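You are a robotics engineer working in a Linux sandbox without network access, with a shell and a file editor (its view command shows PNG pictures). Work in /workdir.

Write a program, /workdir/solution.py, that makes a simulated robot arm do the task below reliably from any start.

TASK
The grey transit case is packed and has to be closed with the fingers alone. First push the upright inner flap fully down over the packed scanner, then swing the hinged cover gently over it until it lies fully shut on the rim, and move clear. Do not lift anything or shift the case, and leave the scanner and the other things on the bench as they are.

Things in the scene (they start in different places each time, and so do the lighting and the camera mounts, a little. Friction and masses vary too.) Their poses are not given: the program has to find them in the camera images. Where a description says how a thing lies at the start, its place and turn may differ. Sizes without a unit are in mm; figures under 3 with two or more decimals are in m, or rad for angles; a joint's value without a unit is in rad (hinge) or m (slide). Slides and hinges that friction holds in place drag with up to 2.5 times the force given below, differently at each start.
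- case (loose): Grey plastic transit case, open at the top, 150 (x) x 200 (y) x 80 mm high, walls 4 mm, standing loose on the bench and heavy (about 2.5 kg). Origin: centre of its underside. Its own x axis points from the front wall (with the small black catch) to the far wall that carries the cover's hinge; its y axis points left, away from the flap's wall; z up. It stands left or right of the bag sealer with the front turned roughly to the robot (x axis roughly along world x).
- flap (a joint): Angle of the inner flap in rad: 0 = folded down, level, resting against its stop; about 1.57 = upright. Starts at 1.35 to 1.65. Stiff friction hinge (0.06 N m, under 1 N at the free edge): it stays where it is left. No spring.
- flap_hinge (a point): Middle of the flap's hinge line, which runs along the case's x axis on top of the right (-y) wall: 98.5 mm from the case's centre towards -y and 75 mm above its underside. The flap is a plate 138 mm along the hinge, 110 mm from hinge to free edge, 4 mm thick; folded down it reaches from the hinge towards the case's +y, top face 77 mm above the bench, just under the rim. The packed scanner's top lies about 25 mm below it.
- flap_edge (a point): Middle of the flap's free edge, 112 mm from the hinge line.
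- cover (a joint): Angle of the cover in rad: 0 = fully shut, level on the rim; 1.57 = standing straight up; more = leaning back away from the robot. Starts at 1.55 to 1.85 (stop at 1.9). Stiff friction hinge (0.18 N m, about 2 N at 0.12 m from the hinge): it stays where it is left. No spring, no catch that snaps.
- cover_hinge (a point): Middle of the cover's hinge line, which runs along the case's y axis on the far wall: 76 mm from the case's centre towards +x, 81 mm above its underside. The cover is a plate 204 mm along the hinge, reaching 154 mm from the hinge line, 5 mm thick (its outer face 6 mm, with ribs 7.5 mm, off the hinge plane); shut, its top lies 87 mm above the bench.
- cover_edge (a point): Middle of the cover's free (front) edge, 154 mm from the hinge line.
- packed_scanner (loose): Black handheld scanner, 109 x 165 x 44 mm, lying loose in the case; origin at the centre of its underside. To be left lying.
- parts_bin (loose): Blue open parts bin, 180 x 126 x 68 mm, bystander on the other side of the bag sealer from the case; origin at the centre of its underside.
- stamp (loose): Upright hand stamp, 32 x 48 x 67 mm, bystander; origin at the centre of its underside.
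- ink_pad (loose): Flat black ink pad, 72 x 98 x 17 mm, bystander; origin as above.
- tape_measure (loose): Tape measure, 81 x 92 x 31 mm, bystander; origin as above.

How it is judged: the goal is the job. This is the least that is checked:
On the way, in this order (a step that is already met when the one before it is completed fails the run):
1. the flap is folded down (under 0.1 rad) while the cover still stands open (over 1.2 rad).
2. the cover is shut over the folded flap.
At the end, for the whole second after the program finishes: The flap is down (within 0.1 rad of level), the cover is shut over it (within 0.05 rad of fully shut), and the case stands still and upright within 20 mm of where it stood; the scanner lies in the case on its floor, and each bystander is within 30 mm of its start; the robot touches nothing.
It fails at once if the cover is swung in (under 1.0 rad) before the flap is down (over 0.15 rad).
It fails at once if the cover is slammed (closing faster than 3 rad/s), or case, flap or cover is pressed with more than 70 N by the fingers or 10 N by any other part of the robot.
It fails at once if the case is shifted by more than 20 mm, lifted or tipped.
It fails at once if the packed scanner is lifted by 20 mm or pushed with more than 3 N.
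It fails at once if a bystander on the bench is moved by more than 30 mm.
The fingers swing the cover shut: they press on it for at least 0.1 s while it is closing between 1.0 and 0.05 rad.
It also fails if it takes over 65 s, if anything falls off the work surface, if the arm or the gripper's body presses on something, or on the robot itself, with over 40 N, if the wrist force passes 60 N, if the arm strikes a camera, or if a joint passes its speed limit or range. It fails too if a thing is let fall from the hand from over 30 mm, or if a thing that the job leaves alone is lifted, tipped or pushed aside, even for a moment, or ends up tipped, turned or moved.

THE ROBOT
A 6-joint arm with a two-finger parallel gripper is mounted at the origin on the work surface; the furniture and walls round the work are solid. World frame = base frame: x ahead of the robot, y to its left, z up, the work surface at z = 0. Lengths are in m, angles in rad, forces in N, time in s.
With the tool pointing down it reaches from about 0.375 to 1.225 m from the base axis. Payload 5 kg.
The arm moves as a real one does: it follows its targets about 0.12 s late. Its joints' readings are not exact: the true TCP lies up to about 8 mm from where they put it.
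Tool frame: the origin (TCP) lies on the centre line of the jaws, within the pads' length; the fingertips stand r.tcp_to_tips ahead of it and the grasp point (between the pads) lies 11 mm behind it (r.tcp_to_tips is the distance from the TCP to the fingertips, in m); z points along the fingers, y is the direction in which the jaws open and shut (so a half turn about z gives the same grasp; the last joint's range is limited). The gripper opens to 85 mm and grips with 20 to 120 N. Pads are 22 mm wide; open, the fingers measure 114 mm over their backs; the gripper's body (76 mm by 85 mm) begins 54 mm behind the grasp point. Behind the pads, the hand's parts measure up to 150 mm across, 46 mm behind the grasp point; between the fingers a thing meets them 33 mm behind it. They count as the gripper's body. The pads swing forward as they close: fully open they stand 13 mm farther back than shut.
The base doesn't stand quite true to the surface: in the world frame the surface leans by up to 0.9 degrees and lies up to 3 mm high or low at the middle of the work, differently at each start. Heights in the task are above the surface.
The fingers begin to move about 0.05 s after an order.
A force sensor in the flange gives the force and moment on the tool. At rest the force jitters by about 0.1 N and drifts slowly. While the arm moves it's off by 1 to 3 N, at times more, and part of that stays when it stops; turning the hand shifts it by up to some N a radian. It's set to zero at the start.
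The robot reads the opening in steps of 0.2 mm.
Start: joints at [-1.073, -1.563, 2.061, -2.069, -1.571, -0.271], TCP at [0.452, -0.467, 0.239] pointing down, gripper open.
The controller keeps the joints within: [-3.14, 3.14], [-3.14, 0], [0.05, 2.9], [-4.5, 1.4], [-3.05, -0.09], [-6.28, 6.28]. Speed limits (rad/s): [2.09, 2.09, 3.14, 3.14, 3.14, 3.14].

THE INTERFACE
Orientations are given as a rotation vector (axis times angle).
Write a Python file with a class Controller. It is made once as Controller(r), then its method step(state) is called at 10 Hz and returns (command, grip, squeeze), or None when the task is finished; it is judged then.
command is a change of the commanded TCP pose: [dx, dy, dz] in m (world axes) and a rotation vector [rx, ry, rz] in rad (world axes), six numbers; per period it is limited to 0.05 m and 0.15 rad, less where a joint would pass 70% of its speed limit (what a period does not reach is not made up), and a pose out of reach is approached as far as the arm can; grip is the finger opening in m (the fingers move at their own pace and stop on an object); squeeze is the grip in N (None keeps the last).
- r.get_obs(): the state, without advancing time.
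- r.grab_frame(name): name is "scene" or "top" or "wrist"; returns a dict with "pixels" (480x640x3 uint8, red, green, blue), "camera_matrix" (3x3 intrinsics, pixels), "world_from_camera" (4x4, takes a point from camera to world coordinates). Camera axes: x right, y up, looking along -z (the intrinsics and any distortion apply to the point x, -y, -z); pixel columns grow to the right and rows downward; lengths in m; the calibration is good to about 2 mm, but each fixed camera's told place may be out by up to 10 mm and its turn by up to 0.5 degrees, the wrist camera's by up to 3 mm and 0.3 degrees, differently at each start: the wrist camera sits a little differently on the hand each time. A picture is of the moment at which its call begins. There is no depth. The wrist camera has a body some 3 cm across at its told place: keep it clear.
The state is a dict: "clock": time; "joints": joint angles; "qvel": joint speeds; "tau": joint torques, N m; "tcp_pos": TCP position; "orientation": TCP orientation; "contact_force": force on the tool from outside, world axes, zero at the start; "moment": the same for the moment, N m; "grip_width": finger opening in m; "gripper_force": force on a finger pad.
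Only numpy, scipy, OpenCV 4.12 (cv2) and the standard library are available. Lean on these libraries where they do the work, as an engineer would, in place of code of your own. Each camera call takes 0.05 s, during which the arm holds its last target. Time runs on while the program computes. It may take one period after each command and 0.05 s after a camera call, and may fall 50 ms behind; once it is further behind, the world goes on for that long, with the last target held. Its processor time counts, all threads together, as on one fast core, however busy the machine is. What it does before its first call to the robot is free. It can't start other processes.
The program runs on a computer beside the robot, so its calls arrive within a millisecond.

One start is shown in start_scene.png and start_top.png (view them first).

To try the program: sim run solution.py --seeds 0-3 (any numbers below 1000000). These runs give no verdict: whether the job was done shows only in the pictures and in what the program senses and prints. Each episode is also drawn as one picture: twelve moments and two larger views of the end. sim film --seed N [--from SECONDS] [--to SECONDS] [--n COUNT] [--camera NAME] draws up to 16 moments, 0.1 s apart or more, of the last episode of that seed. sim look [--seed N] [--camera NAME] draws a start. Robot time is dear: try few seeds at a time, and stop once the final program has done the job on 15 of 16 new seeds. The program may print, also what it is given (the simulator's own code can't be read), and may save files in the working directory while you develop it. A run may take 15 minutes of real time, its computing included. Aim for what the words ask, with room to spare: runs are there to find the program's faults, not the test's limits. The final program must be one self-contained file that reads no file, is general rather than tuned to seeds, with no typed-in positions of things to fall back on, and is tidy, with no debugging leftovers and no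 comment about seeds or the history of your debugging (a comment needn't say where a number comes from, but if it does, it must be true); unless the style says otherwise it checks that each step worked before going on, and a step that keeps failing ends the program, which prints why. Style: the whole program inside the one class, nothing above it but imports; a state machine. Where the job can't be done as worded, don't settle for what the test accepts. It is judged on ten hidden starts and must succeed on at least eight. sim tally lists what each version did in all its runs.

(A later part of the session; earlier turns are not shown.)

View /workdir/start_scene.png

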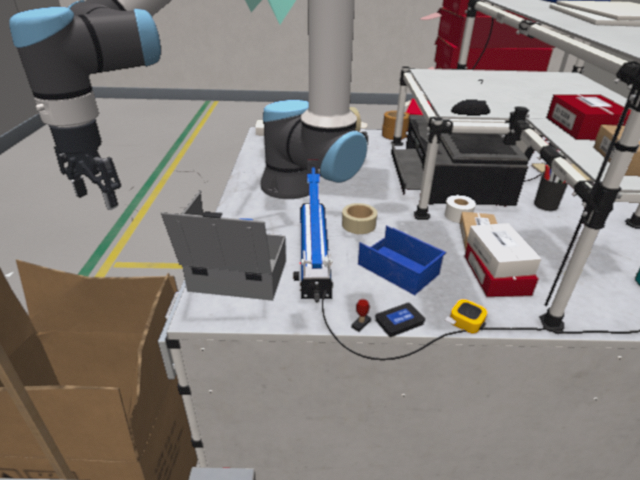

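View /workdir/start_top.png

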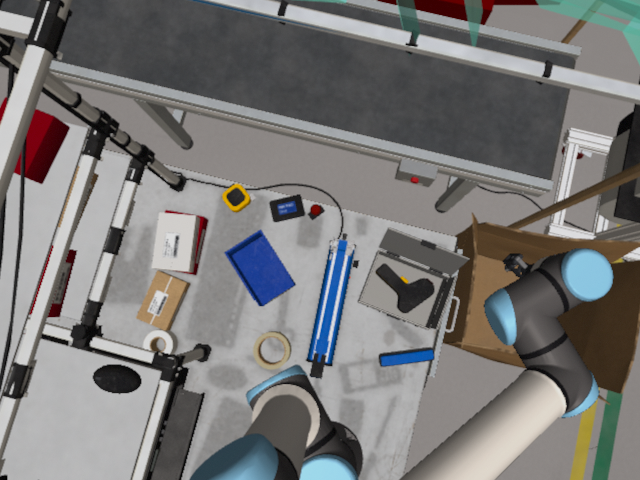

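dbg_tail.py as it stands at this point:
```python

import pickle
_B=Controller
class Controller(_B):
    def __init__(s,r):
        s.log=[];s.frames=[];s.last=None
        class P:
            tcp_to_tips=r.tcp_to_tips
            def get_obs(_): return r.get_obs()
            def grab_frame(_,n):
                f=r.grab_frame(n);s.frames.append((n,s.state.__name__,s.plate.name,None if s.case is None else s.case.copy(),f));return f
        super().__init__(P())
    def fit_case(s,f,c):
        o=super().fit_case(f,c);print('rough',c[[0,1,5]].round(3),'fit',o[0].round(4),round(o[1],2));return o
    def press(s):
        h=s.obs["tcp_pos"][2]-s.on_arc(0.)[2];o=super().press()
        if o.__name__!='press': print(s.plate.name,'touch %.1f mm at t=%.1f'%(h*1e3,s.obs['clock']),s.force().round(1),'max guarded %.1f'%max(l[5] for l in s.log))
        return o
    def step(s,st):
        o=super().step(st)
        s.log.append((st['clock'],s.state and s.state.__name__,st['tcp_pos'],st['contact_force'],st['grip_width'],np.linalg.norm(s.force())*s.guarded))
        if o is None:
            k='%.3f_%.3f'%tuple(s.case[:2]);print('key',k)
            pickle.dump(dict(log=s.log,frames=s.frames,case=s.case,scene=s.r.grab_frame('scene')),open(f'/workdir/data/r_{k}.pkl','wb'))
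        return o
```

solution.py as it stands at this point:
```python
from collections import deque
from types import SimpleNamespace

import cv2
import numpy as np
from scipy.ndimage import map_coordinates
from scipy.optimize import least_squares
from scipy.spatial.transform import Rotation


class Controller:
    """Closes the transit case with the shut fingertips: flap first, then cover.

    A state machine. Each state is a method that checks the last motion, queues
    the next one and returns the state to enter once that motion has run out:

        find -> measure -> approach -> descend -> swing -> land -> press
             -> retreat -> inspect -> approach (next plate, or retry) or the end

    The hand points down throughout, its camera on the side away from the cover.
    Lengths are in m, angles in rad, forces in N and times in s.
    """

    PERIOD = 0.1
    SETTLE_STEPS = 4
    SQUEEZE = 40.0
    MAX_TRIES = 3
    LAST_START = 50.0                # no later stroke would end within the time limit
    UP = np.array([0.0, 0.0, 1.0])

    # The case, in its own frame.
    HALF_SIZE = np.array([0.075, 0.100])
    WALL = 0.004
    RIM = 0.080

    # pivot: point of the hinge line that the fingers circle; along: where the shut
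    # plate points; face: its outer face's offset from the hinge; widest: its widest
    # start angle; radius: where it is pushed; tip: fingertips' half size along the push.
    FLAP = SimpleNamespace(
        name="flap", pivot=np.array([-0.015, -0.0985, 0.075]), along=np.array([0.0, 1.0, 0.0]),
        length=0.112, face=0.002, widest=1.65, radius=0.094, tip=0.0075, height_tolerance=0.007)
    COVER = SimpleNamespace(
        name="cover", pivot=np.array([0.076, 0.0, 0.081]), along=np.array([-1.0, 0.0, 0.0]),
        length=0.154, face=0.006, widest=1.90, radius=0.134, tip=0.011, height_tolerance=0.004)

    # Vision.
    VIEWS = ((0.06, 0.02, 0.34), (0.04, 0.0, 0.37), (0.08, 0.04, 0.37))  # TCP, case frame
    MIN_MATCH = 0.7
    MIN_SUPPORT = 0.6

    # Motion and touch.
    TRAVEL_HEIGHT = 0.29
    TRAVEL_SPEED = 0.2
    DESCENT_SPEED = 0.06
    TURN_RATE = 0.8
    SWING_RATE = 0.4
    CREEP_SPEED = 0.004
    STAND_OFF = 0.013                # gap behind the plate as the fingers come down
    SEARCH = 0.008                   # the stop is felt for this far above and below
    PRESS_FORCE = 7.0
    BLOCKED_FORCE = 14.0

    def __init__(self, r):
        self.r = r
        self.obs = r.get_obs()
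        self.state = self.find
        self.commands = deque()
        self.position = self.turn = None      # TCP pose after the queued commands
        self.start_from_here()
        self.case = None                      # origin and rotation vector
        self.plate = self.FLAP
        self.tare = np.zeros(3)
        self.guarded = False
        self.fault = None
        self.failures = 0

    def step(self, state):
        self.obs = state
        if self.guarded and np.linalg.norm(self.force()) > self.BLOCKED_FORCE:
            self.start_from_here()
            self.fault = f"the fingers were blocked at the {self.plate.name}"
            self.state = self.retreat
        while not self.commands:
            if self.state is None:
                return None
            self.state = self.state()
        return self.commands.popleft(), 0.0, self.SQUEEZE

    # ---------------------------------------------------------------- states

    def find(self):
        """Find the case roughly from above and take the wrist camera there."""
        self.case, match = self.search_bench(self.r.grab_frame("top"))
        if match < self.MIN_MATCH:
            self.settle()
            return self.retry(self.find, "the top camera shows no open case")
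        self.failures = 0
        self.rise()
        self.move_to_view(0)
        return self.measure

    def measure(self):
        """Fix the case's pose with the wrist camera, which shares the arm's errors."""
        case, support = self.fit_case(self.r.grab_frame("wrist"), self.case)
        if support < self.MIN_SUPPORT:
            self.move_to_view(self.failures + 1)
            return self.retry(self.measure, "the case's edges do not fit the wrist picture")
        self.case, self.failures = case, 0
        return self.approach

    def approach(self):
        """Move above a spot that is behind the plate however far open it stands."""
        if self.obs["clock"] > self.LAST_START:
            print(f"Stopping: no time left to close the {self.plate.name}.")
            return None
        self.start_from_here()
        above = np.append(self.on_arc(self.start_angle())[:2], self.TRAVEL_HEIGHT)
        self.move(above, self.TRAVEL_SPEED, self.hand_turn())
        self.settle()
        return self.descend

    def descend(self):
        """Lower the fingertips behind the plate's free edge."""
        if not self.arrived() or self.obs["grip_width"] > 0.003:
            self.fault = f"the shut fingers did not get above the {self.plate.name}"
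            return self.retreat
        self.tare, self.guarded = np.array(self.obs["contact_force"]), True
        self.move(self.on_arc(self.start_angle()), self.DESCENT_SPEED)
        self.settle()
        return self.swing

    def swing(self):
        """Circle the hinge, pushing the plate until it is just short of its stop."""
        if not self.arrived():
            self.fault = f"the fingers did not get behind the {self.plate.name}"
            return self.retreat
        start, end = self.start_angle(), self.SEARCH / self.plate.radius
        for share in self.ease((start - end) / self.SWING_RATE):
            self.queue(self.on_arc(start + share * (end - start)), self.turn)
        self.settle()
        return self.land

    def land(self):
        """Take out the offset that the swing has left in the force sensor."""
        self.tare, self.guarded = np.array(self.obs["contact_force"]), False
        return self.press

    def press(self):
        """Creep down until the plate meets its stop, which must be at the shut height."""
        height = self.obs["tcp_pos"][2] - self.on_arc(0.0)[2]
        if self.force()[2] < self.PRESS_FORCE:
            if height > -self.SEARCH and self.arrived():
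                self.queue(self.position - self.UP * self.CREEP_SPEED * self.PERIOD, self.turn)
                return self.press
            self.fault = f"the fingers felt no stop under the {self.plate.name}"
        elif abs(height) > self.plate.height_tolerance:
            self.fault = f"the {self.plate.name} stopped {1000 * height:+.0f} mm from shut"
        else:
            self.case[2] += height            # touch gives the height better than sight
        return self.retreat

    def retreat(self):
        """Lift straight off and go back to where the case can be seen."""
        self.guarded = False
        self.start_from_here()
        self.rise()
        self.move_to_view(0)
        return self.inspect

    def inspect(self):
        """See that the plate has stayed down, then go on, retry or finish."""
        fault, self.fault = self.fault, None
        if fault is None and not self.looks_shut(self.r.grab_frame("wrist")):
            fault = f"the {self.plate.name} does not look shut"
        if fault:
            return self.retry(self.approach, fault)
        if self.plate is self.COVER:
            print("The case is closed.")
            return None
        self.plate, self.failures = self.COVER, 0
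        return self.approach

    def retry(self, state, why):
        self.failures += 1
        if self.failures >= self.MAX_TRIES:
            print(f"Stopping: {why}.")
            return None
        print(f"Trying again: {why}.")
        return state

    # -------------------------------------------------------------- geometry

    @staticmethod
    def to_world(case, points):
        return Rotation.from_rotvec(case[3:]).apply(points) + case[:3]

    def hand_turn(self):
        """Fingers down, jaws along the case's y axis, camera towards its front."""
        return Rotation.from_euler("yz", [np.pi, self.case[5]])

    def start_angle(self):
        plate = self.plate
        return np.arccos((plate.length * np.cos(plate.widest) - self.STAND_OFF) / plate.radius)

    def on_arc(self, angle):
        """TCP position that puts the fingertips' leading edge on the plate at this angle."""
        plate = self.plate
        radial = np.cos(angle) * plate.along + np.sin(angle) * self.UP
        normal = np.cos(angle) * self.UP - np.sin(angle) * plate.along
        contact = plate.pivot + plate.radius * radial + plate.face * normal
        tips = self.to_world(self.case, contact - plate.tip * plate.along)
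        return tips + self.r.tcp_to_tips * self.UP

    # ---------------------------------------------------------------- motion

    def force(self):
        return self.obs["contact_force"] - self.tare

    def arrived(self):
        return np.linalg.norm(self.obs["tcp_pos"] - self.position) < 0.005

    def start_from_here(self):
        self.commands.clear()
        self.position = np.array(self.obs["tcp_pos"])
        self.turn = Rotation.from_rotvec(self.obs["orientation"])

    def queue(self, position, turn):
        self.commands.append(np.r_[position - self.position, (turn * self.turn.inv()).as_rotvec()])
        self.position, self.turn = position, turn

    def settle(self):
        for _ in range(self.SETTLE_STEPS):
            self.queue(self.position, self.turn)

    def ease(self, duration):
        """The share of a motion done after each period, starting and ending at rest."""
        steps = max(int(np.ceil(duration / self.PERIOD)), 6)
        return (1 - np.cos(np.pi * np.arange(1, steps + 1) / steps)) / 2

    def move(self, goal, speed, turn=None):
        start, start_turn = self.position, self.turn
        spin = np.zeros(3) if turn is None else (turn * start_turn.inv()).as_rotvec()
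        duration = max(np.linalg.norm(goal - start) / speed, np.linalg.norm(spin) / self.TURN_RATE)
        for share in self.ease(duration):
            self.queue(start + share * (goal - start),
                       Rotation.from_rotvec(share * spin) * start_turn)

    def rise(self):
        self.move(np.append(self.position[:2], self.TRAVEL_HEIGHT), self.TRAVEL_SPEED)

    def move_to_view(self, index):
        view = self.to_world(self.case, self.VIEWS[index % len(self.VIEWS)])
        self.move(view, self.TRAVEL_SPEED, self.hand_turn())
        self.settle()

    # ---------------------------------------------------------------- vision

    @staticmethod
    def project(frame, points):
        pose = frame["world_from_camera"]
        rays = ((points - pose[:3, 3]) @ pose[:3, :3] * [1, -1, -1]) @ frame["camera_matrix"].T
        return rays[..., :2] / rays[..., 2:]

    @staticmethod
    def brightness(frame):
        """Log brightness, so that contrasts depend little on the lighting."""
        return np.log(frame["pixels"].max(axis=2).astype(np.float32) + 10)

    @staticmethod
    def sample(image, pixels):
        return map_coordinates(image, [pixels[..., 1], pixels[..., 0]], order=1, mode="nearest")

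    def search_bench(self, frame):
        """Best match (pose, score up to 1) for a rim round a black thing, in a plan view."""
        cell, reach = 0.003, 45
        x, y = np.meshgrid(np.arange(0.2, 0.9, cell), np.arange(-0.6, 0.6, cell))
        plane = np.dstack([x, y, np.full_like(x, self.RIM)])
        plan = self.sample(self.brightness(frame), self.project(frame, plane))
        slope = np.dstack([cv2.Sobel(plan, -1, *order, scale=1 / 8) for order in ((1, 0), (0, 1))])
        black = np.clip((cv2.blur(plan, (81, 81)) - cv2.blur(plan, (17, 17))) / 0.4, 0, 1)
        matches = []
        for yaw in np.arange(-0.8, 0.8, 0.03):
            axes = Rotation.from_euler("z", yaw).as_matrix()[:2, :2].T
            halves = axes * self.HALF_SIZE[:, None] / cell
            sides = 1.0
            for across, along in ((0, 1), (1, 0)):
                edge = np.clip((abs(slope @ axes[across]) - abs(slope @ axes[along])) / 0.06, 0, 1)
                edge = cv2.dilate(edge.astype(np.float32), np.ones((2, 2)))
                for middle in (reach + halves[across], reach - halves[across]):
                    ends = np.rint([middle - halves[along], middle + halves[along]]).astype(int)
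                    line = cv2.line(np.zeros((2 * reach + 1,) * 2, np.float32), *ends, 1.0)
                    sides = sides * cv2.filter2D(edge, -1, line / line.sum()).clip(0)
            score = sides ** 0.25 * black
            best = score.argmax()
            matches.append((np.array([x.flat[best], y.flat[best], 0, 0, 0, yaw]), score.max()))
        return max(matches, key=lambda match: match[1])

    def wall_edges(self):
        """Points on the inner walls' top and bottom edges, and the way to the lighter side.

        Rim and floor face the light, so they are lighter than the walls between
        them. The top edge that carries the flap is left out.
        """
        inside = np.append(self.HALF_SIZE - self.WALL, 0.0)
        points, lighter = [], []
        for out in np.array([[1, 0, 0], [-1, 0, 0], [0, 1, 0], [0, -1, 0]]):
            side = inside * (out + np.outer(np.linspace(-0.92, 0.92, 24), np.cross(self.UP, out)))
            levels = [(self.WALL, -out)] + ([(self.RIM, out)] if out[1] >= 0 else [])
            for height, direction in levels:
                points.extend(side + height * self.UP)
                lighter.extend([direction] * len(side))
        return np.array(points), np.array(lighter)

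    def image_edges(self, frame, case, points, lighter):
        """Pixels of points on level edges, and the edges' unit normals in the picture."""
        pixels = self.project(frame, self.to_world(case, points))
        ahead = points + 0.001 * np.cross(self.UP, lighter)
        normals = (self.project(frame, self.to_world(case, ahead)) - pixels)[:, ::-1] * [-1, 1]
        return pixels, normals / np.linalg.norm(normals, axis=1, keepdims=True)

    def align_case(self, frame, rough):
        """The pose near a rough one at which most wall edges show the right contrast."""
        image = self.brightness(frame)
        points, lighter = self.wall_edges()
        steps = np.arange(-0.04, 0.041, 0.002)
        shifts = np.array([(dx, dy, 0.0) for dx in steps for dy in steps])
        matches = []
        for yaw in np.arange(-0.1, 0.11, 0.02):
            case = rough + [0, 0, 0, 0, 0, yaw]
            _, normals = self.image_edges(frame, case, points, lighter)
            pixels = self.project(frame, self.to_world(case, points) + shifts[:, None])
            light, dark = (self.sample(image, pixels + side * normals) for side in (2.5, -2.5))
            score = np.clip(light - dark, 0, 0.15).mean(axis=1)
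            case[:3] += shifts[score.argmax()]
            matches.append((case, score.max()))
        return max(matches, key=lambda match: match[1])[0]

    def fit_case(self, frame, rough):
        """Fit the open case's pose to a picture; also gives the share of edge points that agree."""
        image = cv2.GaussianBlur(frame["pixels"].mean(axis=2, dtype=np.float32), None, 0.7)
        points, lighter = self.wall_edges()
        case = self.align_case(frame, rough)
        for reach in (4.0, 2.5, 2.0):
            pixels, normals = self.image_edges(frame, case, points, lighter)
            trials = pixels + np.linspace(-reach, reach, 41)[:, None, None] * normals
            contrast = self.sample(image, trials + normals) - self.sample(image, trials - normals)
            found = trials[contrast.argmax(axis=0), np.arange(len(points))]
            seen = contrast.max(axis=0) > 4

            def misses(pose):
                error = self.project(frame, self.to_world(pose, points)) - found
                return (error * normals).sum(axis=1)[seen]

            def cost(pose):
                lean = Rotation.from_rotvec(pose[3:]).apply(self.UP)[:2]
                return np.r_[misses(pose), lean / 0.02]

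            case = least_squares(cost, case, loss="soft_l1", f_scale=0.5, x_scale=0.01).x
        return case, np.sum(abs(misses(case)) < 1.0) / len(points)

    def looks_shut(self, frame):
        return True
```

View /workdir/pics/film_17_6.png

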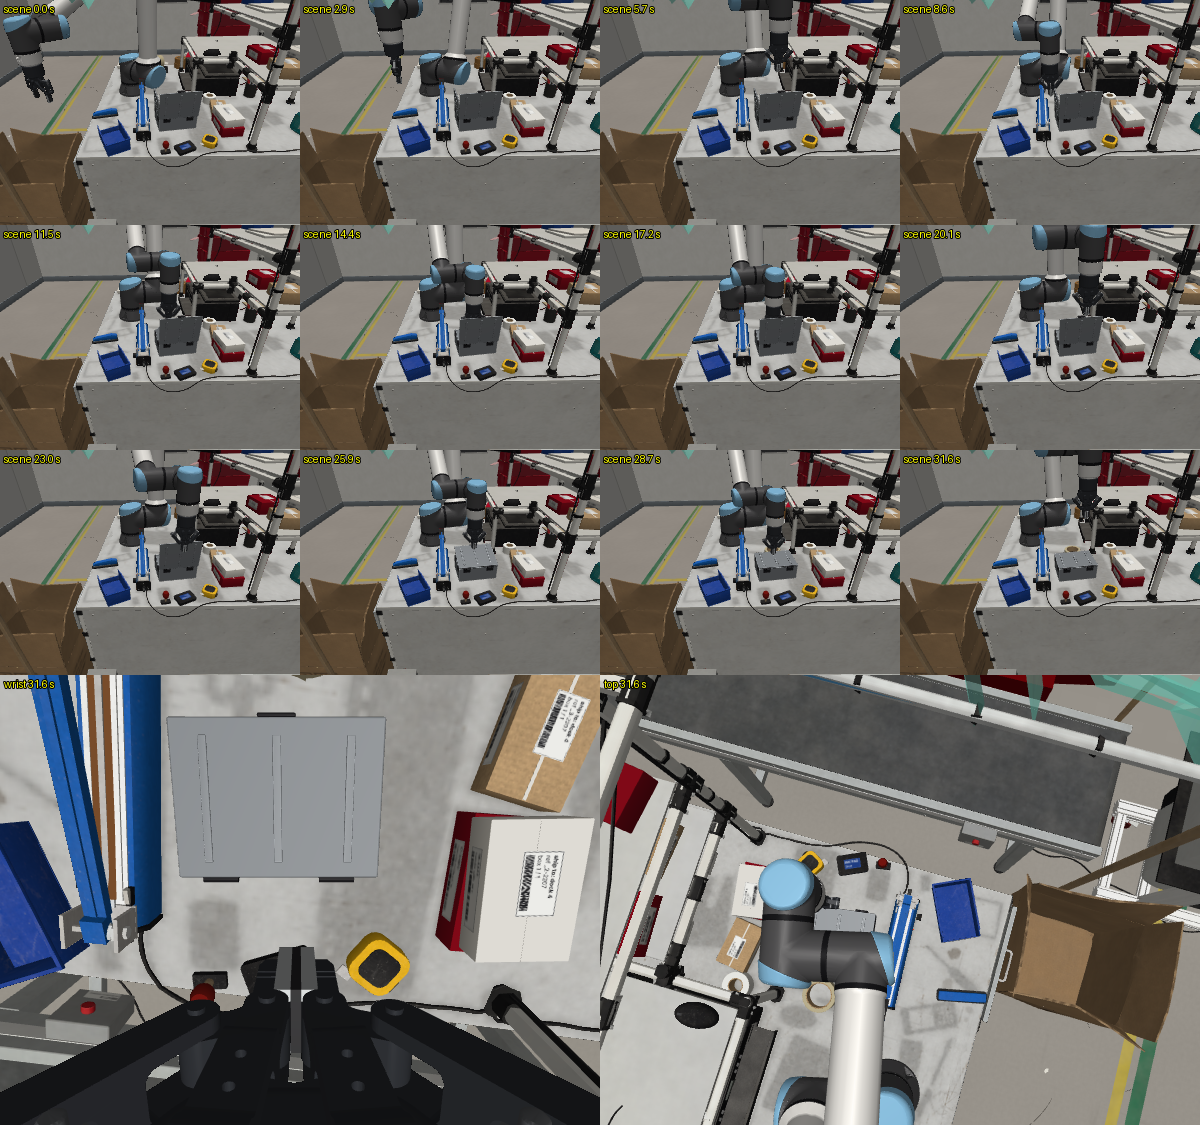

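```bash
cd /workdir; sed -i 's/^    RIM = 0.080/    FLOOR = 0.008\n    RIM = 0.080/; s/levels = \[(self.WALL, -out)\]/levels = [(self.FLOOR, -out)]/; s/CREEP_SPEED = 0.004/CREEP_SPEED = 0.002/; s/PRESS_FORCE = 7.0/PRESS_FORCE = 6.0/; s/radius=0.134/radius=0.131/; s/np.arange(-0.1, 0.11, 0.02)/np.arange(-0.12, 0.13, 0.02)/' solution.py
sed -i 's/(n,s.state.__name__,/(n,s.state and s.state.__name__,/' dbg_tail.py; cat solution.py dbg_tail.py > dbg.py; sim run dbg.py --seeds 1,5,10
cat > show.py <<'E'
import pickle,glob,numpy as np,cv2,sys
R=[]
for f in sorted(glob.glob('data/r_*')):
    d=pickle.load(open(f,'rb'));R.append(np.hstack([x[4]['pixels'][...,::-1] for x in d['frames'] if x[0]=='wrist'][:3]))
cv2.imwrite('m.png',np.vstack(R))
for l in d['log'][60::3]: print('%.1f'%l[0],l[1],(l[2]*1e3).round(1),l[3].round(1),round(l[4],4))
E
python3 show.py
```

View /workdir/m.png

```text
seed 1: ran (36.78 s, 1.13 s of it while the program computed)
  peaks (forces smoothed over 0.04 s; joint_speed as a share of its limit): {'wrist_N': 11.23, 'joint_speed': 0.47}
  printed:
    rough [0.398 0.219 0.31 ] fit [ 0.4069  0.2057  0.0067 -0.0022 -0.0025  0.303 ] 1.0
    flap touch -1.3 mm at t=19.2 [-2.8 -0.6  6.1] max guarded 2.9
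    cover touch 0.6 mm at t=33.4 [-4.3 -1.4  6.8] max guarded 4.5
    The case is closed.
    key 0.407_0.206
seed 5: ran (36.07 s, 1.12 s of it while the program computed)
  peaks (forces smoothed over 0.04 s; joint_speed as a share of its limit): {'wrist_N': 12.39, 'joint_speed': 0.46}
  printed:
    rough [ 0.506 -0.213 -0.08 ] fit [ 0.5129 -0.216   0.0009  0.0048 -0.0088 -0.0827] 0.99
    flap touch -0.4 mm at t=18.2 [-3.   3.8  9.5] max guarded 2.4
    cover touch 0.5 mm at t=32.7 [-4.3  3.4  7.4] max guarded 5.9
    The case is closed.
    key 0.513_-0.216
seed 10: ran (35.61 s, 1.16 s of it while the program computed)
  peaks (forces smoothed over 0.04 s; joint_speed as a share of its limit): {'wrist_N': 14.16, 'joint_speed': 0.56}
  printed:
    rough [ 0.521  0.18  -0.29 ] fit [ 0.5295  0.1708  0.0062 -0.0024 -0.002  -0.2957] 0.96
    flap touch 0.7 mm at t=18.0 [-4.3 -0.4  9.4] max guarded 2.9
    cover touch 0.6 mm at t=32.2 [-6.9 -1.  10.6] max guarded 3.2
    The case is closed.
    key 0.529_0.171
seed 1 drawn, picture: /workdir/pics/film_20_1.png
seed 5 drawn, picture: /workdir/pics/film_20_5.png
seed 10 drawn, picture: /workdir/pics/film_20_10.png
3 run
7.3 swing [477.1  51.4 286.9] [ 3.9 -0.5  0.3] 0.0
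7.6 swing [477.1  51.4 272.5] [ 3.1 -0.3  0.6] 0.0
7.9 swing [477.1  51.4 249.2] [ 3.5 -0.1  0.9] 0.0
8.2 swing [477.1  51.4 222.4] [3.2 1.2 0.4] 0.0
8.5 swing [477.   51.4 198.7] [ 3.6  0.  -0. ] 0.0
8.8 swing [477.   51.5 183.9] [ 3.2  0.  -0.2] 0.0
9.1 swing [477.   51.4 180.4] [ 3.6 -0.1  0.3] 0.0
9.4 land [477.   51.5 180.4] [ 3.5 -0.3  0.4] 0.0
9.7 land [477.5  53.2 180.8] [ 3.5  0.1 -0. ] 0.0
10.0 land [479.1  58.2 181.9] [ 3.1 -0.3  0.2] 0.0
10.3 land [481.6  66.5 183. ] [ 3.2 -0.8  0.2] 0.0
10.6 land [485.   77.6 183.2] [ 3.3 -2.1 -1. ] -0.0
10.9 land [489.1  91.  181.5] [ 2.6 -1.5 -1.3] -0.0
11.2 land [493.5 105.6 177.2] [ 3.  -1.4 -0.2] -0.0
11.5 land [498.  120.3 169.9] [ 2.7 -0.4  0.7] -0.0
11.8 land [502.2 133.6 159.8] [ 2.6 -0.1  1.7] -0.0
12.1 land [505.6 144.6 147.7] [3.3 0.4 1.4] -0.0
12.4 land [508.1 152.7 134.8] [4.1 0.1 1.4] 0.0
12.7 land [509.7 158.2 122.6] [3.6 0.3 1. ] 0.0
13.0 land [510.7 161.3 112.1] [3.7 0.8 1.9] 0.0
13.3 land [511.1 162.8 104.5] [3.7 1.1 1. ] 0.0
13.6 land [511.3 163.4 100.2] [3.3 1.  1.3] 0.0
13.9 land [511.4 163.5  99.2] [3.  0.8 1.3] 0.0
14.2 press [511.4 163.5  99.2] [3.  0.5 1.5] 0.0
14.5 press [511.4 163.5  98.6] [3.2 0.8 1.2] 0.0
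14.8 press [511.4 163.5  98. ] [3.3 1.  1.2] 0.0
15.1 press [511.4 163.5  97.4] [3.4 1.3 1.2] 0.0
15.4 press [511.4 163.5  96.8] [3.5 1.  1.2] 0.0
15.7 press [511.4 163.5  96.2] [3.7 0.9 1. ] 0.0
16.0 press [511.4 163.5  95.6] [3.6 0.8 1.1] 0.0
16.3 press [511.4 163.5  95.1] [3.7 0.8 1.1] 0.0
16.6 press [511.4 163.5  94.5] [3.6 1.1 1.2] 0.0
16.9 press [511.4 163.5  93.9] [3.6 1.  1.3] 0.0
17.2 press [511.4 163.5  93.3] [3.5 1.  1.5] 0.0
17.5 press [511.4 163.5  92.7] [3.6 0.7 1.1] 0.0
17.8 press [511.4 163.5  92.1] [2.5 0.7 3.2] 0.0
18.1 inspect [511.4 163.5  92.5] [ 3.7 -0.  -0.8] 0.0
18.4 inspect [511.4 163.4 131.7] [ 3.9 -0.3 -1. ] 0.0
18.7 inspect [512.  163.4 218.3] [ 3.4 -0.1 -1.1] 0.0
19.0 inspect [511.8 163.5 282. ] [3.9 0.  0.7] 0.0
19.3 inspect [531.7 166.  303.9] [ 3.1 -0.3 -0.2] 0.0
19.6 inspect [583.8 172.2 340.8] [ 4.6 -0.1  0.6] 0.0
19.9 inspect [591.9 173.3 346.4] [ 3.2 -0.1 -0.2] 0.0
20.2 descend [599.5 169.3 341.9] [1.5 0.9 1.1] 0.0
20.5 descend [653.7 139.5 305.9] [ 4.5 -0.6 -0.2] 0.0
20.8 descend [677.1 126.2 290. ] [ 3.4 -0.2 -0.4] 0.0
21.1 swing [677.5 126.1 289.8] [ 3.4 -0.   0.3] 0.0
21.4 swing [677.6 126.1 281.2] [3.1 0.2 0.7] 0.0
21.7 swing [677.6 126.1 258.8] [ 3.8  0.2 -0.7] 0.0
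22.0 swing [677.5 126.1 232.2] [ 3.8 -0.6 -0.4] 0.0
22.3 swing [677.4 126.1 213. ] [3.5 0.  0.3] 0.0
22.6 swing [677.4 126.1 208.3] [ 3.6 -0.2  0.2] 0.0
22.9 land [677.4 126.2 208.4] [ 3.7 -0.   0.2] 0.0
23.2 land [675.6 126.7 209.5] [ 3.7  0.  -0.1] 0.0
23.5 land [670.1 128.4 212.6] [ 3.8  0.5 -0.2] 0.0
23.8 land [660.8 131.2 217.1] [ 3.8  0.1 -0.7] 0.0
24.1 land [647.7 135.2 221.9] [ 4.4  0.  -0.2] 0.0
24.4 land [631.  140.3 225.7] [ 3.9 -0.5  0.3] 0.0
24.7 land [611.6 146.3 227.3] [ 5.9 -0.6  1.3] 0.0
25.0 land [590.1 152.8 225.2] [ 4.8 -0.3  2.1] 0.0
25.3 land [568.2 159.5 218.7] [ 4.7 -0.3  1.5] 0.0
25.6 land [547.3 165.9 208. ] [ 4.6 -0.3  1.8] 0.0
25.9 land [529.  171.4 193.7] [ 3.3 -0.2  1.9] 0.0
26.2 land [514.2 175.9 177.1] [3.5 0.5 1.8] 0.0
26.5 land [503.2 179.2 159.9] [3.5 0.5 1.7] 0.0
26.8 land [495.8 181.4 143.6] [3.3 0.6 1.3] 0.0
27.1 land [491.4 182.7 129.6] [3.5 0.7 1. ] 0.0
27.4 land [489.1 183.4 118.9] [3.  1.  0.4] 0.0
27.7 land [488.1 183.7 112.2] [3.6 0.5 1.1] 0.0
28.0 land [487.8 183.7 109.9] [3.2 0.8 1.1] 0.0
28.3 press [487.8 183.8 109.8] [3.3 0.9 1.4] 0.0
28.6 press [487.8 183.7 109.4] [3.2 0.7 1.3] 0.0
28.9 press [487.8 183.7 108.8] [3.1 0.5 1.3] 0.0
29.2 press [487.8 183.7 108.2] [2.8 0.3 1.2] 0.0
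29.5 press [487.8 183.7 107.6] [2.9 0.4 1.3] 0.0
29.8 press [487.8 183.7 107. ] [2.7 0.3 1.3] 0.0
30.1 press [487.8 183.7 106.4] [2.6 0.4 1.3] 0.0
30.4 press [487.8 183.7 105.8] [2.6 0.2 0.9] 0.0
30.7 press [487.8 183.7 105.2] [2.6 0.4 1.3] 0.0
31.0 press [487.8 183.7 104.6] [2.5 0.5 1.4] 0.0
31.3 press [487.8 183.7 104. ] [2.7 0.5 1.1] 0.0
31.6 press [487.8 183.7 103.4] [2.6 0.5 1. ] 0.0
31.9 press [487.8 183.7 102.8] [2.7 0.5 1.2] 0.0
32.2 inspect [487.8 183.7 102.3] [-3.6 -0.1 12. ] 0.0
32.5 inspect [487.6 183.7 120.4] [ 3.5  0.4 -1.8] 0.0
32.8 inspect [488.3 183.7 193.7] [ 3.8 -0.5 -1.5] 0.0
33.1 inspect [488.3 183.7 268.9] [2.5 0.9 0. ] 0.0
33.4 inspect [496.7 182.9 294.3] [ 1.4  0.8 -1.5] 0.0
33.7 inspect [563.  176.3 331.3] [4.2 0.2 1. ] 0.0
34.0 inspect [591.9 173.3 347. ] [ 3.7 -0.1 -0.1] 0.0
```

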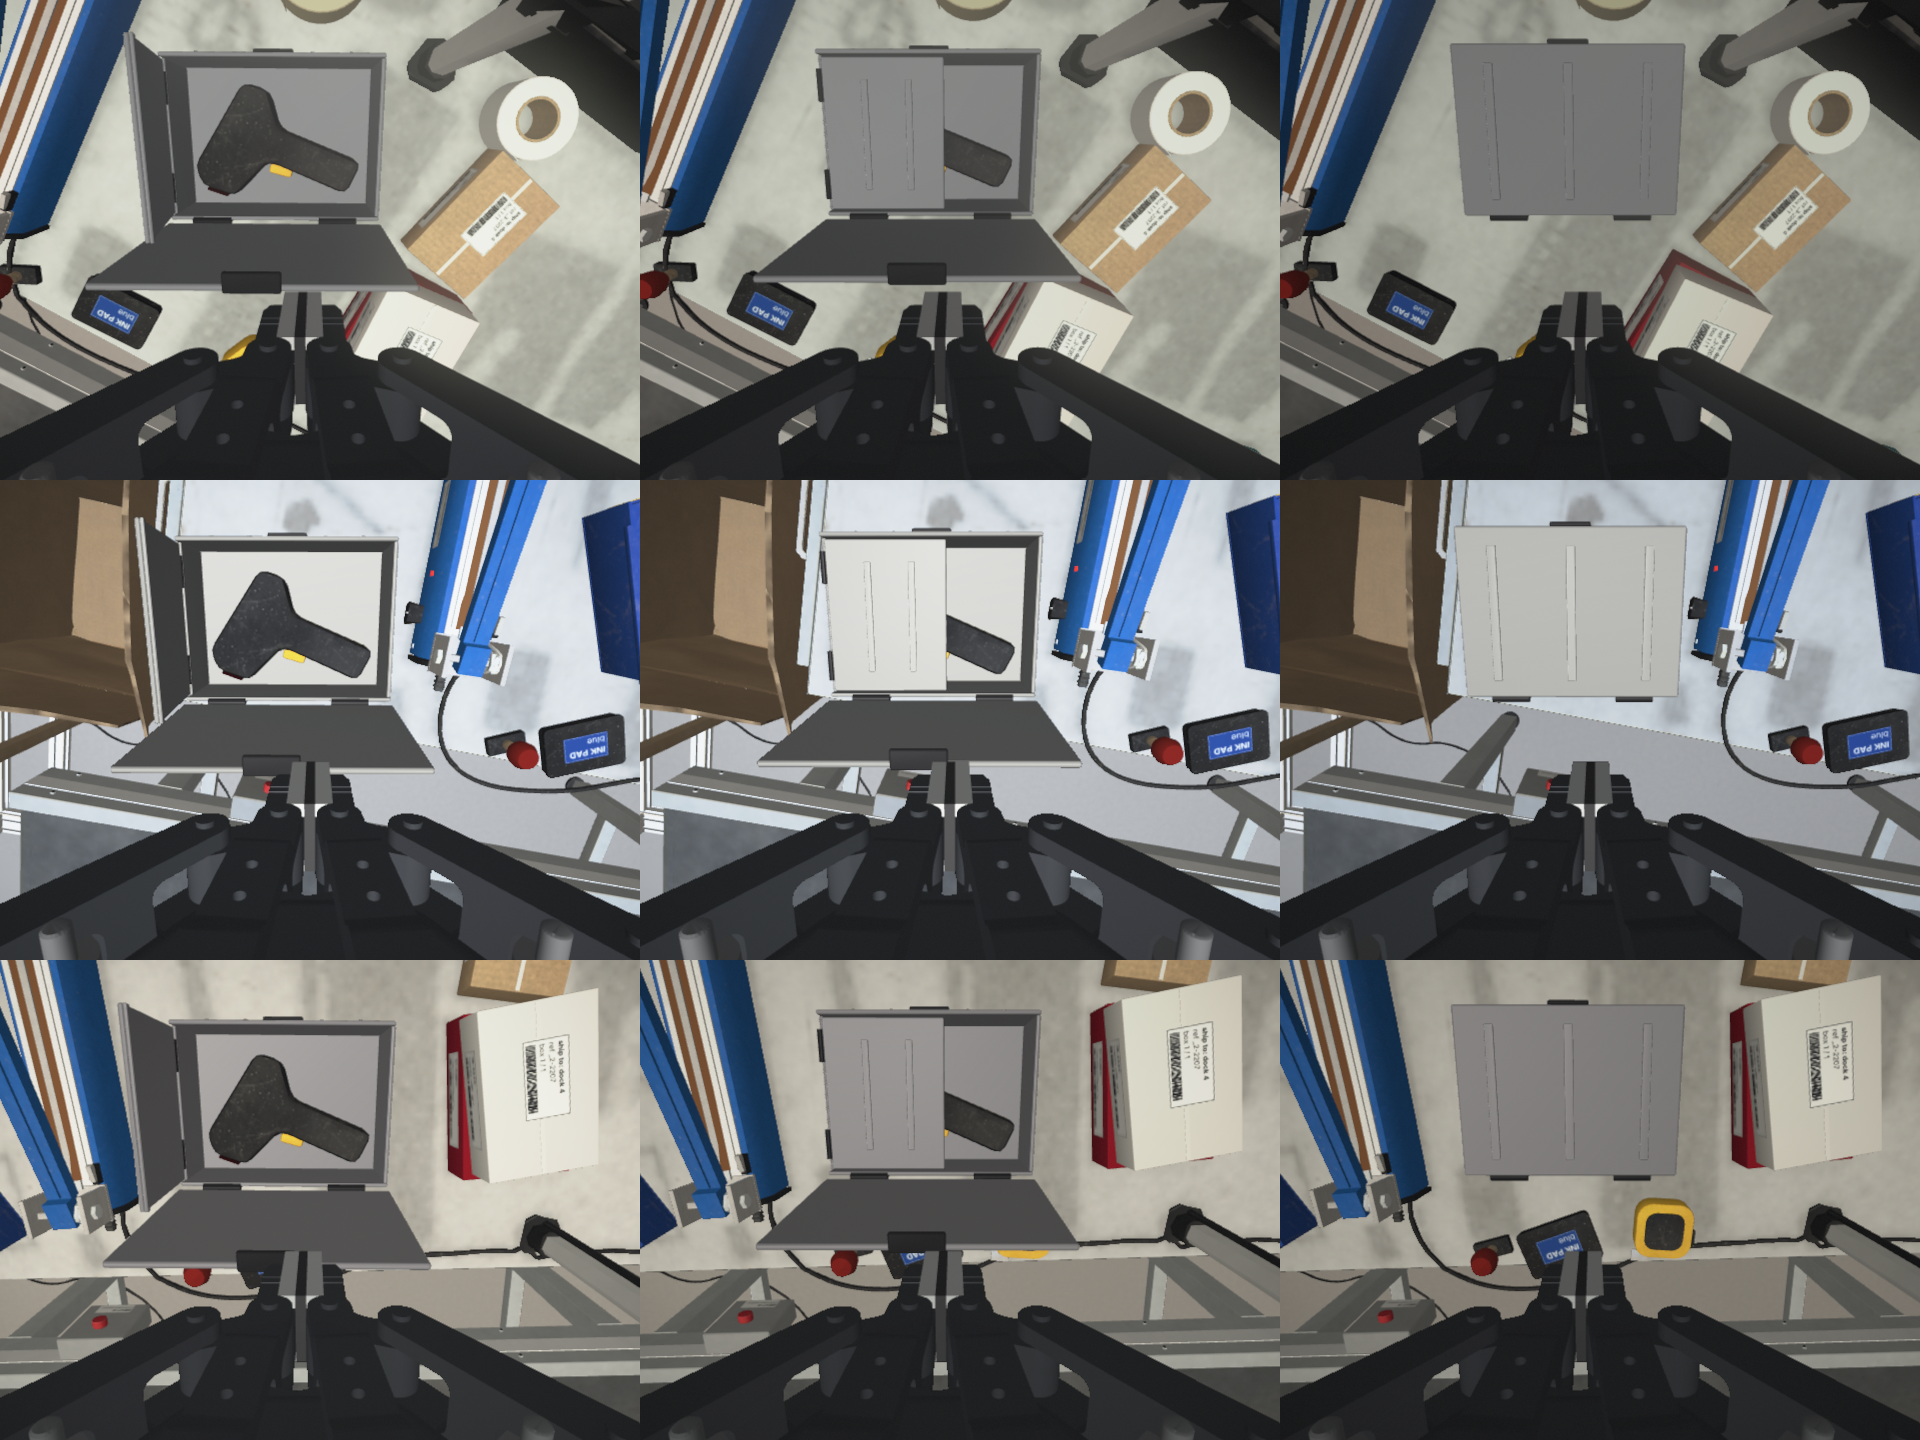

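```bash
cd /workdir; python3 - <<'E'
s=open('solution.py').read()
s=s.replace('''    def looks_shut(self, frame):
        return True
''','''    def clutter(self, frame):
        """Share of the shut plate's place that shows outlines; a shut plate hides them all."""
        plate = self.plate
        inset, cell = 0.01, 0.002
        hinge = np.cross(self.UP, plate.along)
        middle = plate.pivot - (plate.pivot @ hinge) * hinge + plate.face * self.UP
        out, aside = np.meshgrid(np.arange(inset, plate.length - inset, cell),
                                 np.arange(inset, plate.width - inset, cell) - plate.width / 2)
        grid = middle + np.outer(out, plate.along) + np.outer(aside, hinge)
        face = self.sample(self.brightness(frame), self.project(frame, self.to_world(self.case, grid)))
        face = cv2.medianBlur(face.reshape(out.shape), 5)      # removes the ribs' thin lines
        return np.mean(cv2.morphologyEx(face, cv2.MORPH_GRADIENT, np.ones((3, 3))) > 0.15)
''')
s=s.replace('''not self.looks_shut(self.r.grab_frame("wrist")):''','''self.clutter(self.r.grab_frame("wrist")) > self.MAX_CLUTTER:''')
s=s.replace("    MIN_SUPPORT = 0.6\n","    MIN_SUPPORT = 0.6\n    MAX_CLUTTER = 0.025\n").replace("LAST_START = 50.0                # no later stroke would end within the time limit","LAST_START = 45.0                # a stroke begun later could overrun the time limit")
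a=s.index("    # pivot:");b=s.index("    # Vision.")
s=s[:a]+'''    # The two plates. pivot: point of the hinge line that the fingers circle; along: where
    # the shut plate points; face: its outer face's offset from the hinge; widest: the most
    # it may stand open; radius: where it is pushed; tip: the fingertips' half size along
    # the push; height_tolerance: how far from the expected height its stop may be felt.
    FLAP = SimpleNamespace(
        name="flap", pivot=np.array([-0.015, -0.0985, 0.075]), along=np.array([0.0, 1.0, 0.0]),
        length=0.112, width=0.138, face=0.002, widest=1.65,
        radius=0.094, tip=0.0075, height_tolerance=0.006)
    COVER = SimpleNamespace(
        name="cover", pivot=np.array([0.076, 0.0, 0.081]), along=np.array([-1.0, 0.0, 0.0]),
        length=0.154, width=0.204, face=0.006, widest=1.90,
        radius=0.131, tip=0.011, height_tolerance=0.004)

'''+s[b:]
open('solution.py','w').write(s)
E
cat > t3.py <<'E'
import pickle,glob,numpy as np
from solution import Controller as C
c=C.__new__(C)
for f in sorted(glob.glob('data/r_*')):
    d=pickle.load(open(f,'rb'));c.case=d['case'];F=[x[4] for x in d['frames'] if x[0]=='wrist'];o=[]
    for c.plate in(C.FLAP,C.COVER): o.append([round(float(c.clutter(x)),3) for x in F])
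    print(f,o)
E
python3 t3.py
for s in $(seq 100 179); do p=$(sim look --seed $s --camera top | awk '{print $2}'); mv $p data/top_$s.png; done
python3 - <<'E'
import pickle,numpy as np,cv2
from solution import Controller as C
c=C.__new__(C);f=pickle.load(open('data/s0.pkl','rb'))['top'];R=[]
for s in range(100,180):
    f['pixels']=cv2.imread(f'data/top_{s}.png')[...,::-1];p,m=c.search_bench(f);c.case=p;rr=[]
    for c.plate in(C.FLAP,C.COVER): rr+=[np.hypot(*c.on_arc(a)[:2]) for a in(0,c.start_angle())]
    print(s,p[[0,1,5]].round(2),round(m,2),'rmin %.3f'%min(rr),int(f['pixels'].mean()))
E
```

```text
data/r_0.407_0.206.pkl [[0.226, 0.0, 0.0], [0.212, 0.094, 0.0]]
data/r_0.513_-0.216.pkl [[0.228, 0.0, 0.032], [0.222, 0.113, 0.0]]
data/r_0.529_0.171.pkl [[0.215, 0.0, 0.014], [0.237, 0.102, 0.0]]
refused: no start without overlap: the arm at home: arm upper and bag_sealer (bag_sealer_c2) overlap by 1.67 mm
mv: missing destination file operand after 'data/top_109.png'
Try 'mv --help' for more information.
refused: no start without overlap: the arm at home: arm upper and bag_sealer (bag_sealer_c2) overlap by 1.06 mm
mv: missing destination file operand after 'data/top_150.png'
Try 'mv --help' for more information.
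refused: no start without overlap: the arm at home: arm upper and bag_sealer (bag_sealer_c2) overlap by 1.33 mm
mv: missing destination file operand after 'data/top_177.png'
Try 'mv --help' for more information.
Traceback (most recent call last):
  File "<stdin>", line 6, in <module>
  File "/workdir/solution.py", line 217, in on_arc
    return tips + self.r.tcp_to_tips * self.UP
                  ^^^^^^
AttributeError: 'Controller' object has no attribute 'r'
```

```bash
cd /workdir; cat > screen.py <<'E'
import pickle,numpy as np,cv2,glob,types,sys
from solution import Controller as C
c=C.__new__(C);c.r=types.SimpleNamespace(tcp_to_tips=.008);f=pickle.load(open('data/s0.pkl','rb'))['top']
for g in sorted(glob.glob('data/top_*.png')):
    f['pixels']=cv2.imread(g)[...,::-1];p,m=c.search_bench(f);c.case=p;P=[]
    for c.plate in(C.FLAP,C.COVER): P+=[c.on_arc(a) for a in(0,c.start_angle())]
    P=np.array(P);r=np.hypot(P[:,0],P[:,1]);q=np.arctan2(P[:,1],P[:,0])-np.arcsin(.174/r)
    print(g[9:12],p[[0,1,5]].round(2),round(m,2),'rmin %.3f q1min %.2f'%(r.min(),q.min()),int(f['pixels'].mean()))
E
python3 screen.py
```

```text
100 [ 0.47  0.25 -0.38] 0.96 rmin 0.430 q1min -0.09 123
101 [ 0.47 -0.17 -0.05] 0.95 rmin 0.460 q1min -0.91 119
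102 [ 0.52  0.21 -0.17] 0.94 rmin 0.494 q1min -0.19 118
103 [ 0.53 -0.18  0.31] 0.92 rmin 0.522 q1min -0.79 113
104 [ 0.49  0.15 -0.38] 0.98 rmin 0.434 q1min -0.33 122
105 [0.55 0.2  0.13] 0.95 rmin 0.536 q1min -0.20 122
106 [ 0.48 -0.17 -0.05] 0.98 rmin 0.464 q1min -0.91 125
107 [0.51 0.16 0.13] 0.94 rmin 0.486 q1min -0.30 120
108 [ 0.5   0.2  -0.17] 0.95 rmin 0.470 q1min -0.21 108
110 [0.42 0.24 0.34] 0.95 rmin 0.441 q1min -0.15 104
111 [0.49 0.17 0.1 ] 0.97 rmin 0.478 q1min -0.29 100
112 [ 0.53  0.15 -0.44] 0.97 rmin 0.463 q1min -0.31 110
113 [0.53 0.2  0.01] 0.96 rmin 0.517 q1min -0.22 113
114 [ 0.54 -0.19 -0.44] 0.97 rmin 0.532 q1min -0.89 118
115 [ 0.46 -0.19  0.25] 0.93 rmin 0.464 q1min -0.89 105
116 [0.42 0.21 0.22] 0.95 rmin 0.430 q1min -0.21 122
117 [ 0.51  0.21 -0.14] 0.97 rmin 0.486 q1min -0.19 121
118 [ 0.42 -0.16 -0.29] 0.93 rmin 0.404 q1min -1.04 122
119 [ 0.5   0.23 -0.29] 0.94 rmin 0.461 q1min -0.15 117
120 [0.47 0.2  0.22] 0.94 rmin 0.466 q1min -0.21 118
121 [ 0.49  0.18 -0.02] 0.94 rmin 0.476 q1min -0.27 116
122 [ 0.52  0.18 -0.17] 0.86 rmin 0.490 q1min -0.25 129
123 [ 0.5  -0.16 -0.29] 0.93 rmin 0.478 q1min -0.90 122
124 [0.51 0.16 0.13] 0.95 rmin 0.494 q1min -0.28 124
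125 [ 0.46  0.22 -0.14] 0.94 rmin 0.434 q1min -0.20 125
126 [0.5  0.23 0.28] 0.97 rmin 0.506 q1min -0.15 115
127 [0.52 0.2  0.43] 0.96 rmin 0.508 q1min -0.18 121
128 [ 0.5  -0.17 -0.05] 0.93 rmin 0.488 q1min -0.87 121
129 [0.45 0.22 0.4 ] 0.96 rmin 0.458 q1min -0.17 106
130 [ 0.56 -0.16 -0.05] 0.97 rmin 0.536 q1min -0.78 118
131 [ 0.55  0.19 -0.35] 0.92 rmin 0.500 q1min -0.22 113
132 [0.46 0.22 0.04] 0.98 rmin 0.459 q1min -0.20 103
133 [0.49 0.18 0.07] 0.96 rmin 0.474 q1min -0.27 127
134 [0.43 0.2  0.1 ] 0.95 rmin 0.428 q1min -0.26 118
135 [0.46 0.2  0.58] 0.95 rmin 0.453 q1min -0.18 115
136 [ 0.56  0.2  -0.23] 0.96 rmin 0.521 q1min -0.20 103
137 [0.49 0.17 0.28] 0.96 rmin 0.470 q1min -0.27 121
138 [0.49 0.18 0.19] 0.97 rmin 0.483 q1min -0.25 120
139 [ 0.44  0.21 -0.17] 0.96 rmin 0.408 q1min -0.24 128
140 [ 0.5   0.23 -0.14] 0.96 rmin 0.474 q1min -0.17 104
141 [ 0.49 -0.17  0.07] 0.97 rmin 0.473 q1min -0.87 115
142 [ 0.52 -0.19 -0.23] 0.97 rmin 0.510 q1min -0.89 106
143 [ 0.51  0.17 -0.02] 0.94 rmin 0.493 q1min -0.27 112
144 [ 0.5  -0.18 -0.38] 0.97 rmin 0.486 q1min -0.94 123
145 [ 0.49  0.18 -0.23] 0.97 rmin 0.451 q1min -0.26 113
146 [ 0.46  0.21 -0.02] 0.95 rmin 0.444 q1min -0.23 105
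147 [ 0.53 -0.16  0.07] 0.96 rmin 0.511 q1min -0.81 106
148 [ 0.5   0.16 -0.44] 0.97 rmin 0.437 q1min -0.30 111
149 [0.44 0.19 0.25] 0.95 rmin 0.439 q1min -0.25 116
151 [0.46 0.16 0.01] 0.95 rmin 0.444 q1min -0.33 124
152 [ 0.52 -0.18  0.13] 0.97 rmin 0.508 q1min -0.84 109
153 [0.55 0.2  0.31] 0.94 rmin 0.536 q1min -0.19 110
154 [ 0.49  0.17 -0.32] 0.98 rmin 0.442 q1min -0.29 120
155 [0.54 0.2  0.13] 0.95 rmin 0.530 q1min -0.20 117
156 [ 0.52 -0.2  -0.41] 0.95 rmin 0.513 q1min -0.93 115
157 [ 0.47  0.22 -0.05] 0.97 rmin 0.454 q1min -0.20 126
158 [ 0.5   0.23 -0.23] 0.91 rmin 0.466 q1min -0.14 127
159 [ 0.55 -0.2  -0.14] 0.94 rmin 0.538 q1min -0.86 122
160 [ 0.51 -0.18  0.13] 0.87 rmin 0.499 q1min -0.85 107
161 [ 0.42 -0.15 -0.2 ] 0.96 rmin 0.405 q1min -1.01 125
162 [ 0.53 -0.19  0.28] 0.96 rmin 0.527 q1min -0.81 119
163 [0.48 0.2  0.34] 0.97 rmin 0.470 q1min -0.22 106
164 [ 0.46  0.2  -0.26] 0.96 rmin 0.424 q1min -0.23 123
165 [0.5  0.2  0.55] 0.96 rmin 0.497 q1min -0.16 126
166 [0.44 0.22 0.25] 0.97 rmin 0.449 q1min -0.19 122
167 [ 0.46  0.17 -0.35] 0.97 rmin 0.409 q1min -0.31 112
168 [0.53 0.21 0.19] 0.98 rmin 0.528 q1min -0.17 123
169 [0.49 0.17 0.16] 0.94 rmin 0.481 q1min -0.27 109
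170 [ 0.54 -0.21 -0.26] 0.94 rmin 0.538 q1min -0.89 112
171 [ 0.49  0.2  -0.02] 0.92 rmin 0.472 q1min -0.24 116
172 [ 0.56 -0.17 -0.11] 0.96 rmin 0.543 q1min -0.81 118
173 [ 0.48 -0.17 -0.2 ] 0.93 rmin 0.462 q1min -0.93 128
174 [ 0.44 -0.2  -0.26] 0.97 rmin 0.440 q1min -1.04 107
175 [ 0.51 -0.23 -0.35] 0.96 rmin 0.517 q1min -0.96 122
176 [0.47 0.17 0.4 ] 0.95 rmin 0.454 q1min -0.25 119
178 [ 0.49  0.24 -0.08] 0.98 rmin 0.478 q1min -0.14 103
179 [ 0.54  0.2  -0.35] 0.97 rmin 0.485 q1min -0.19 112
```

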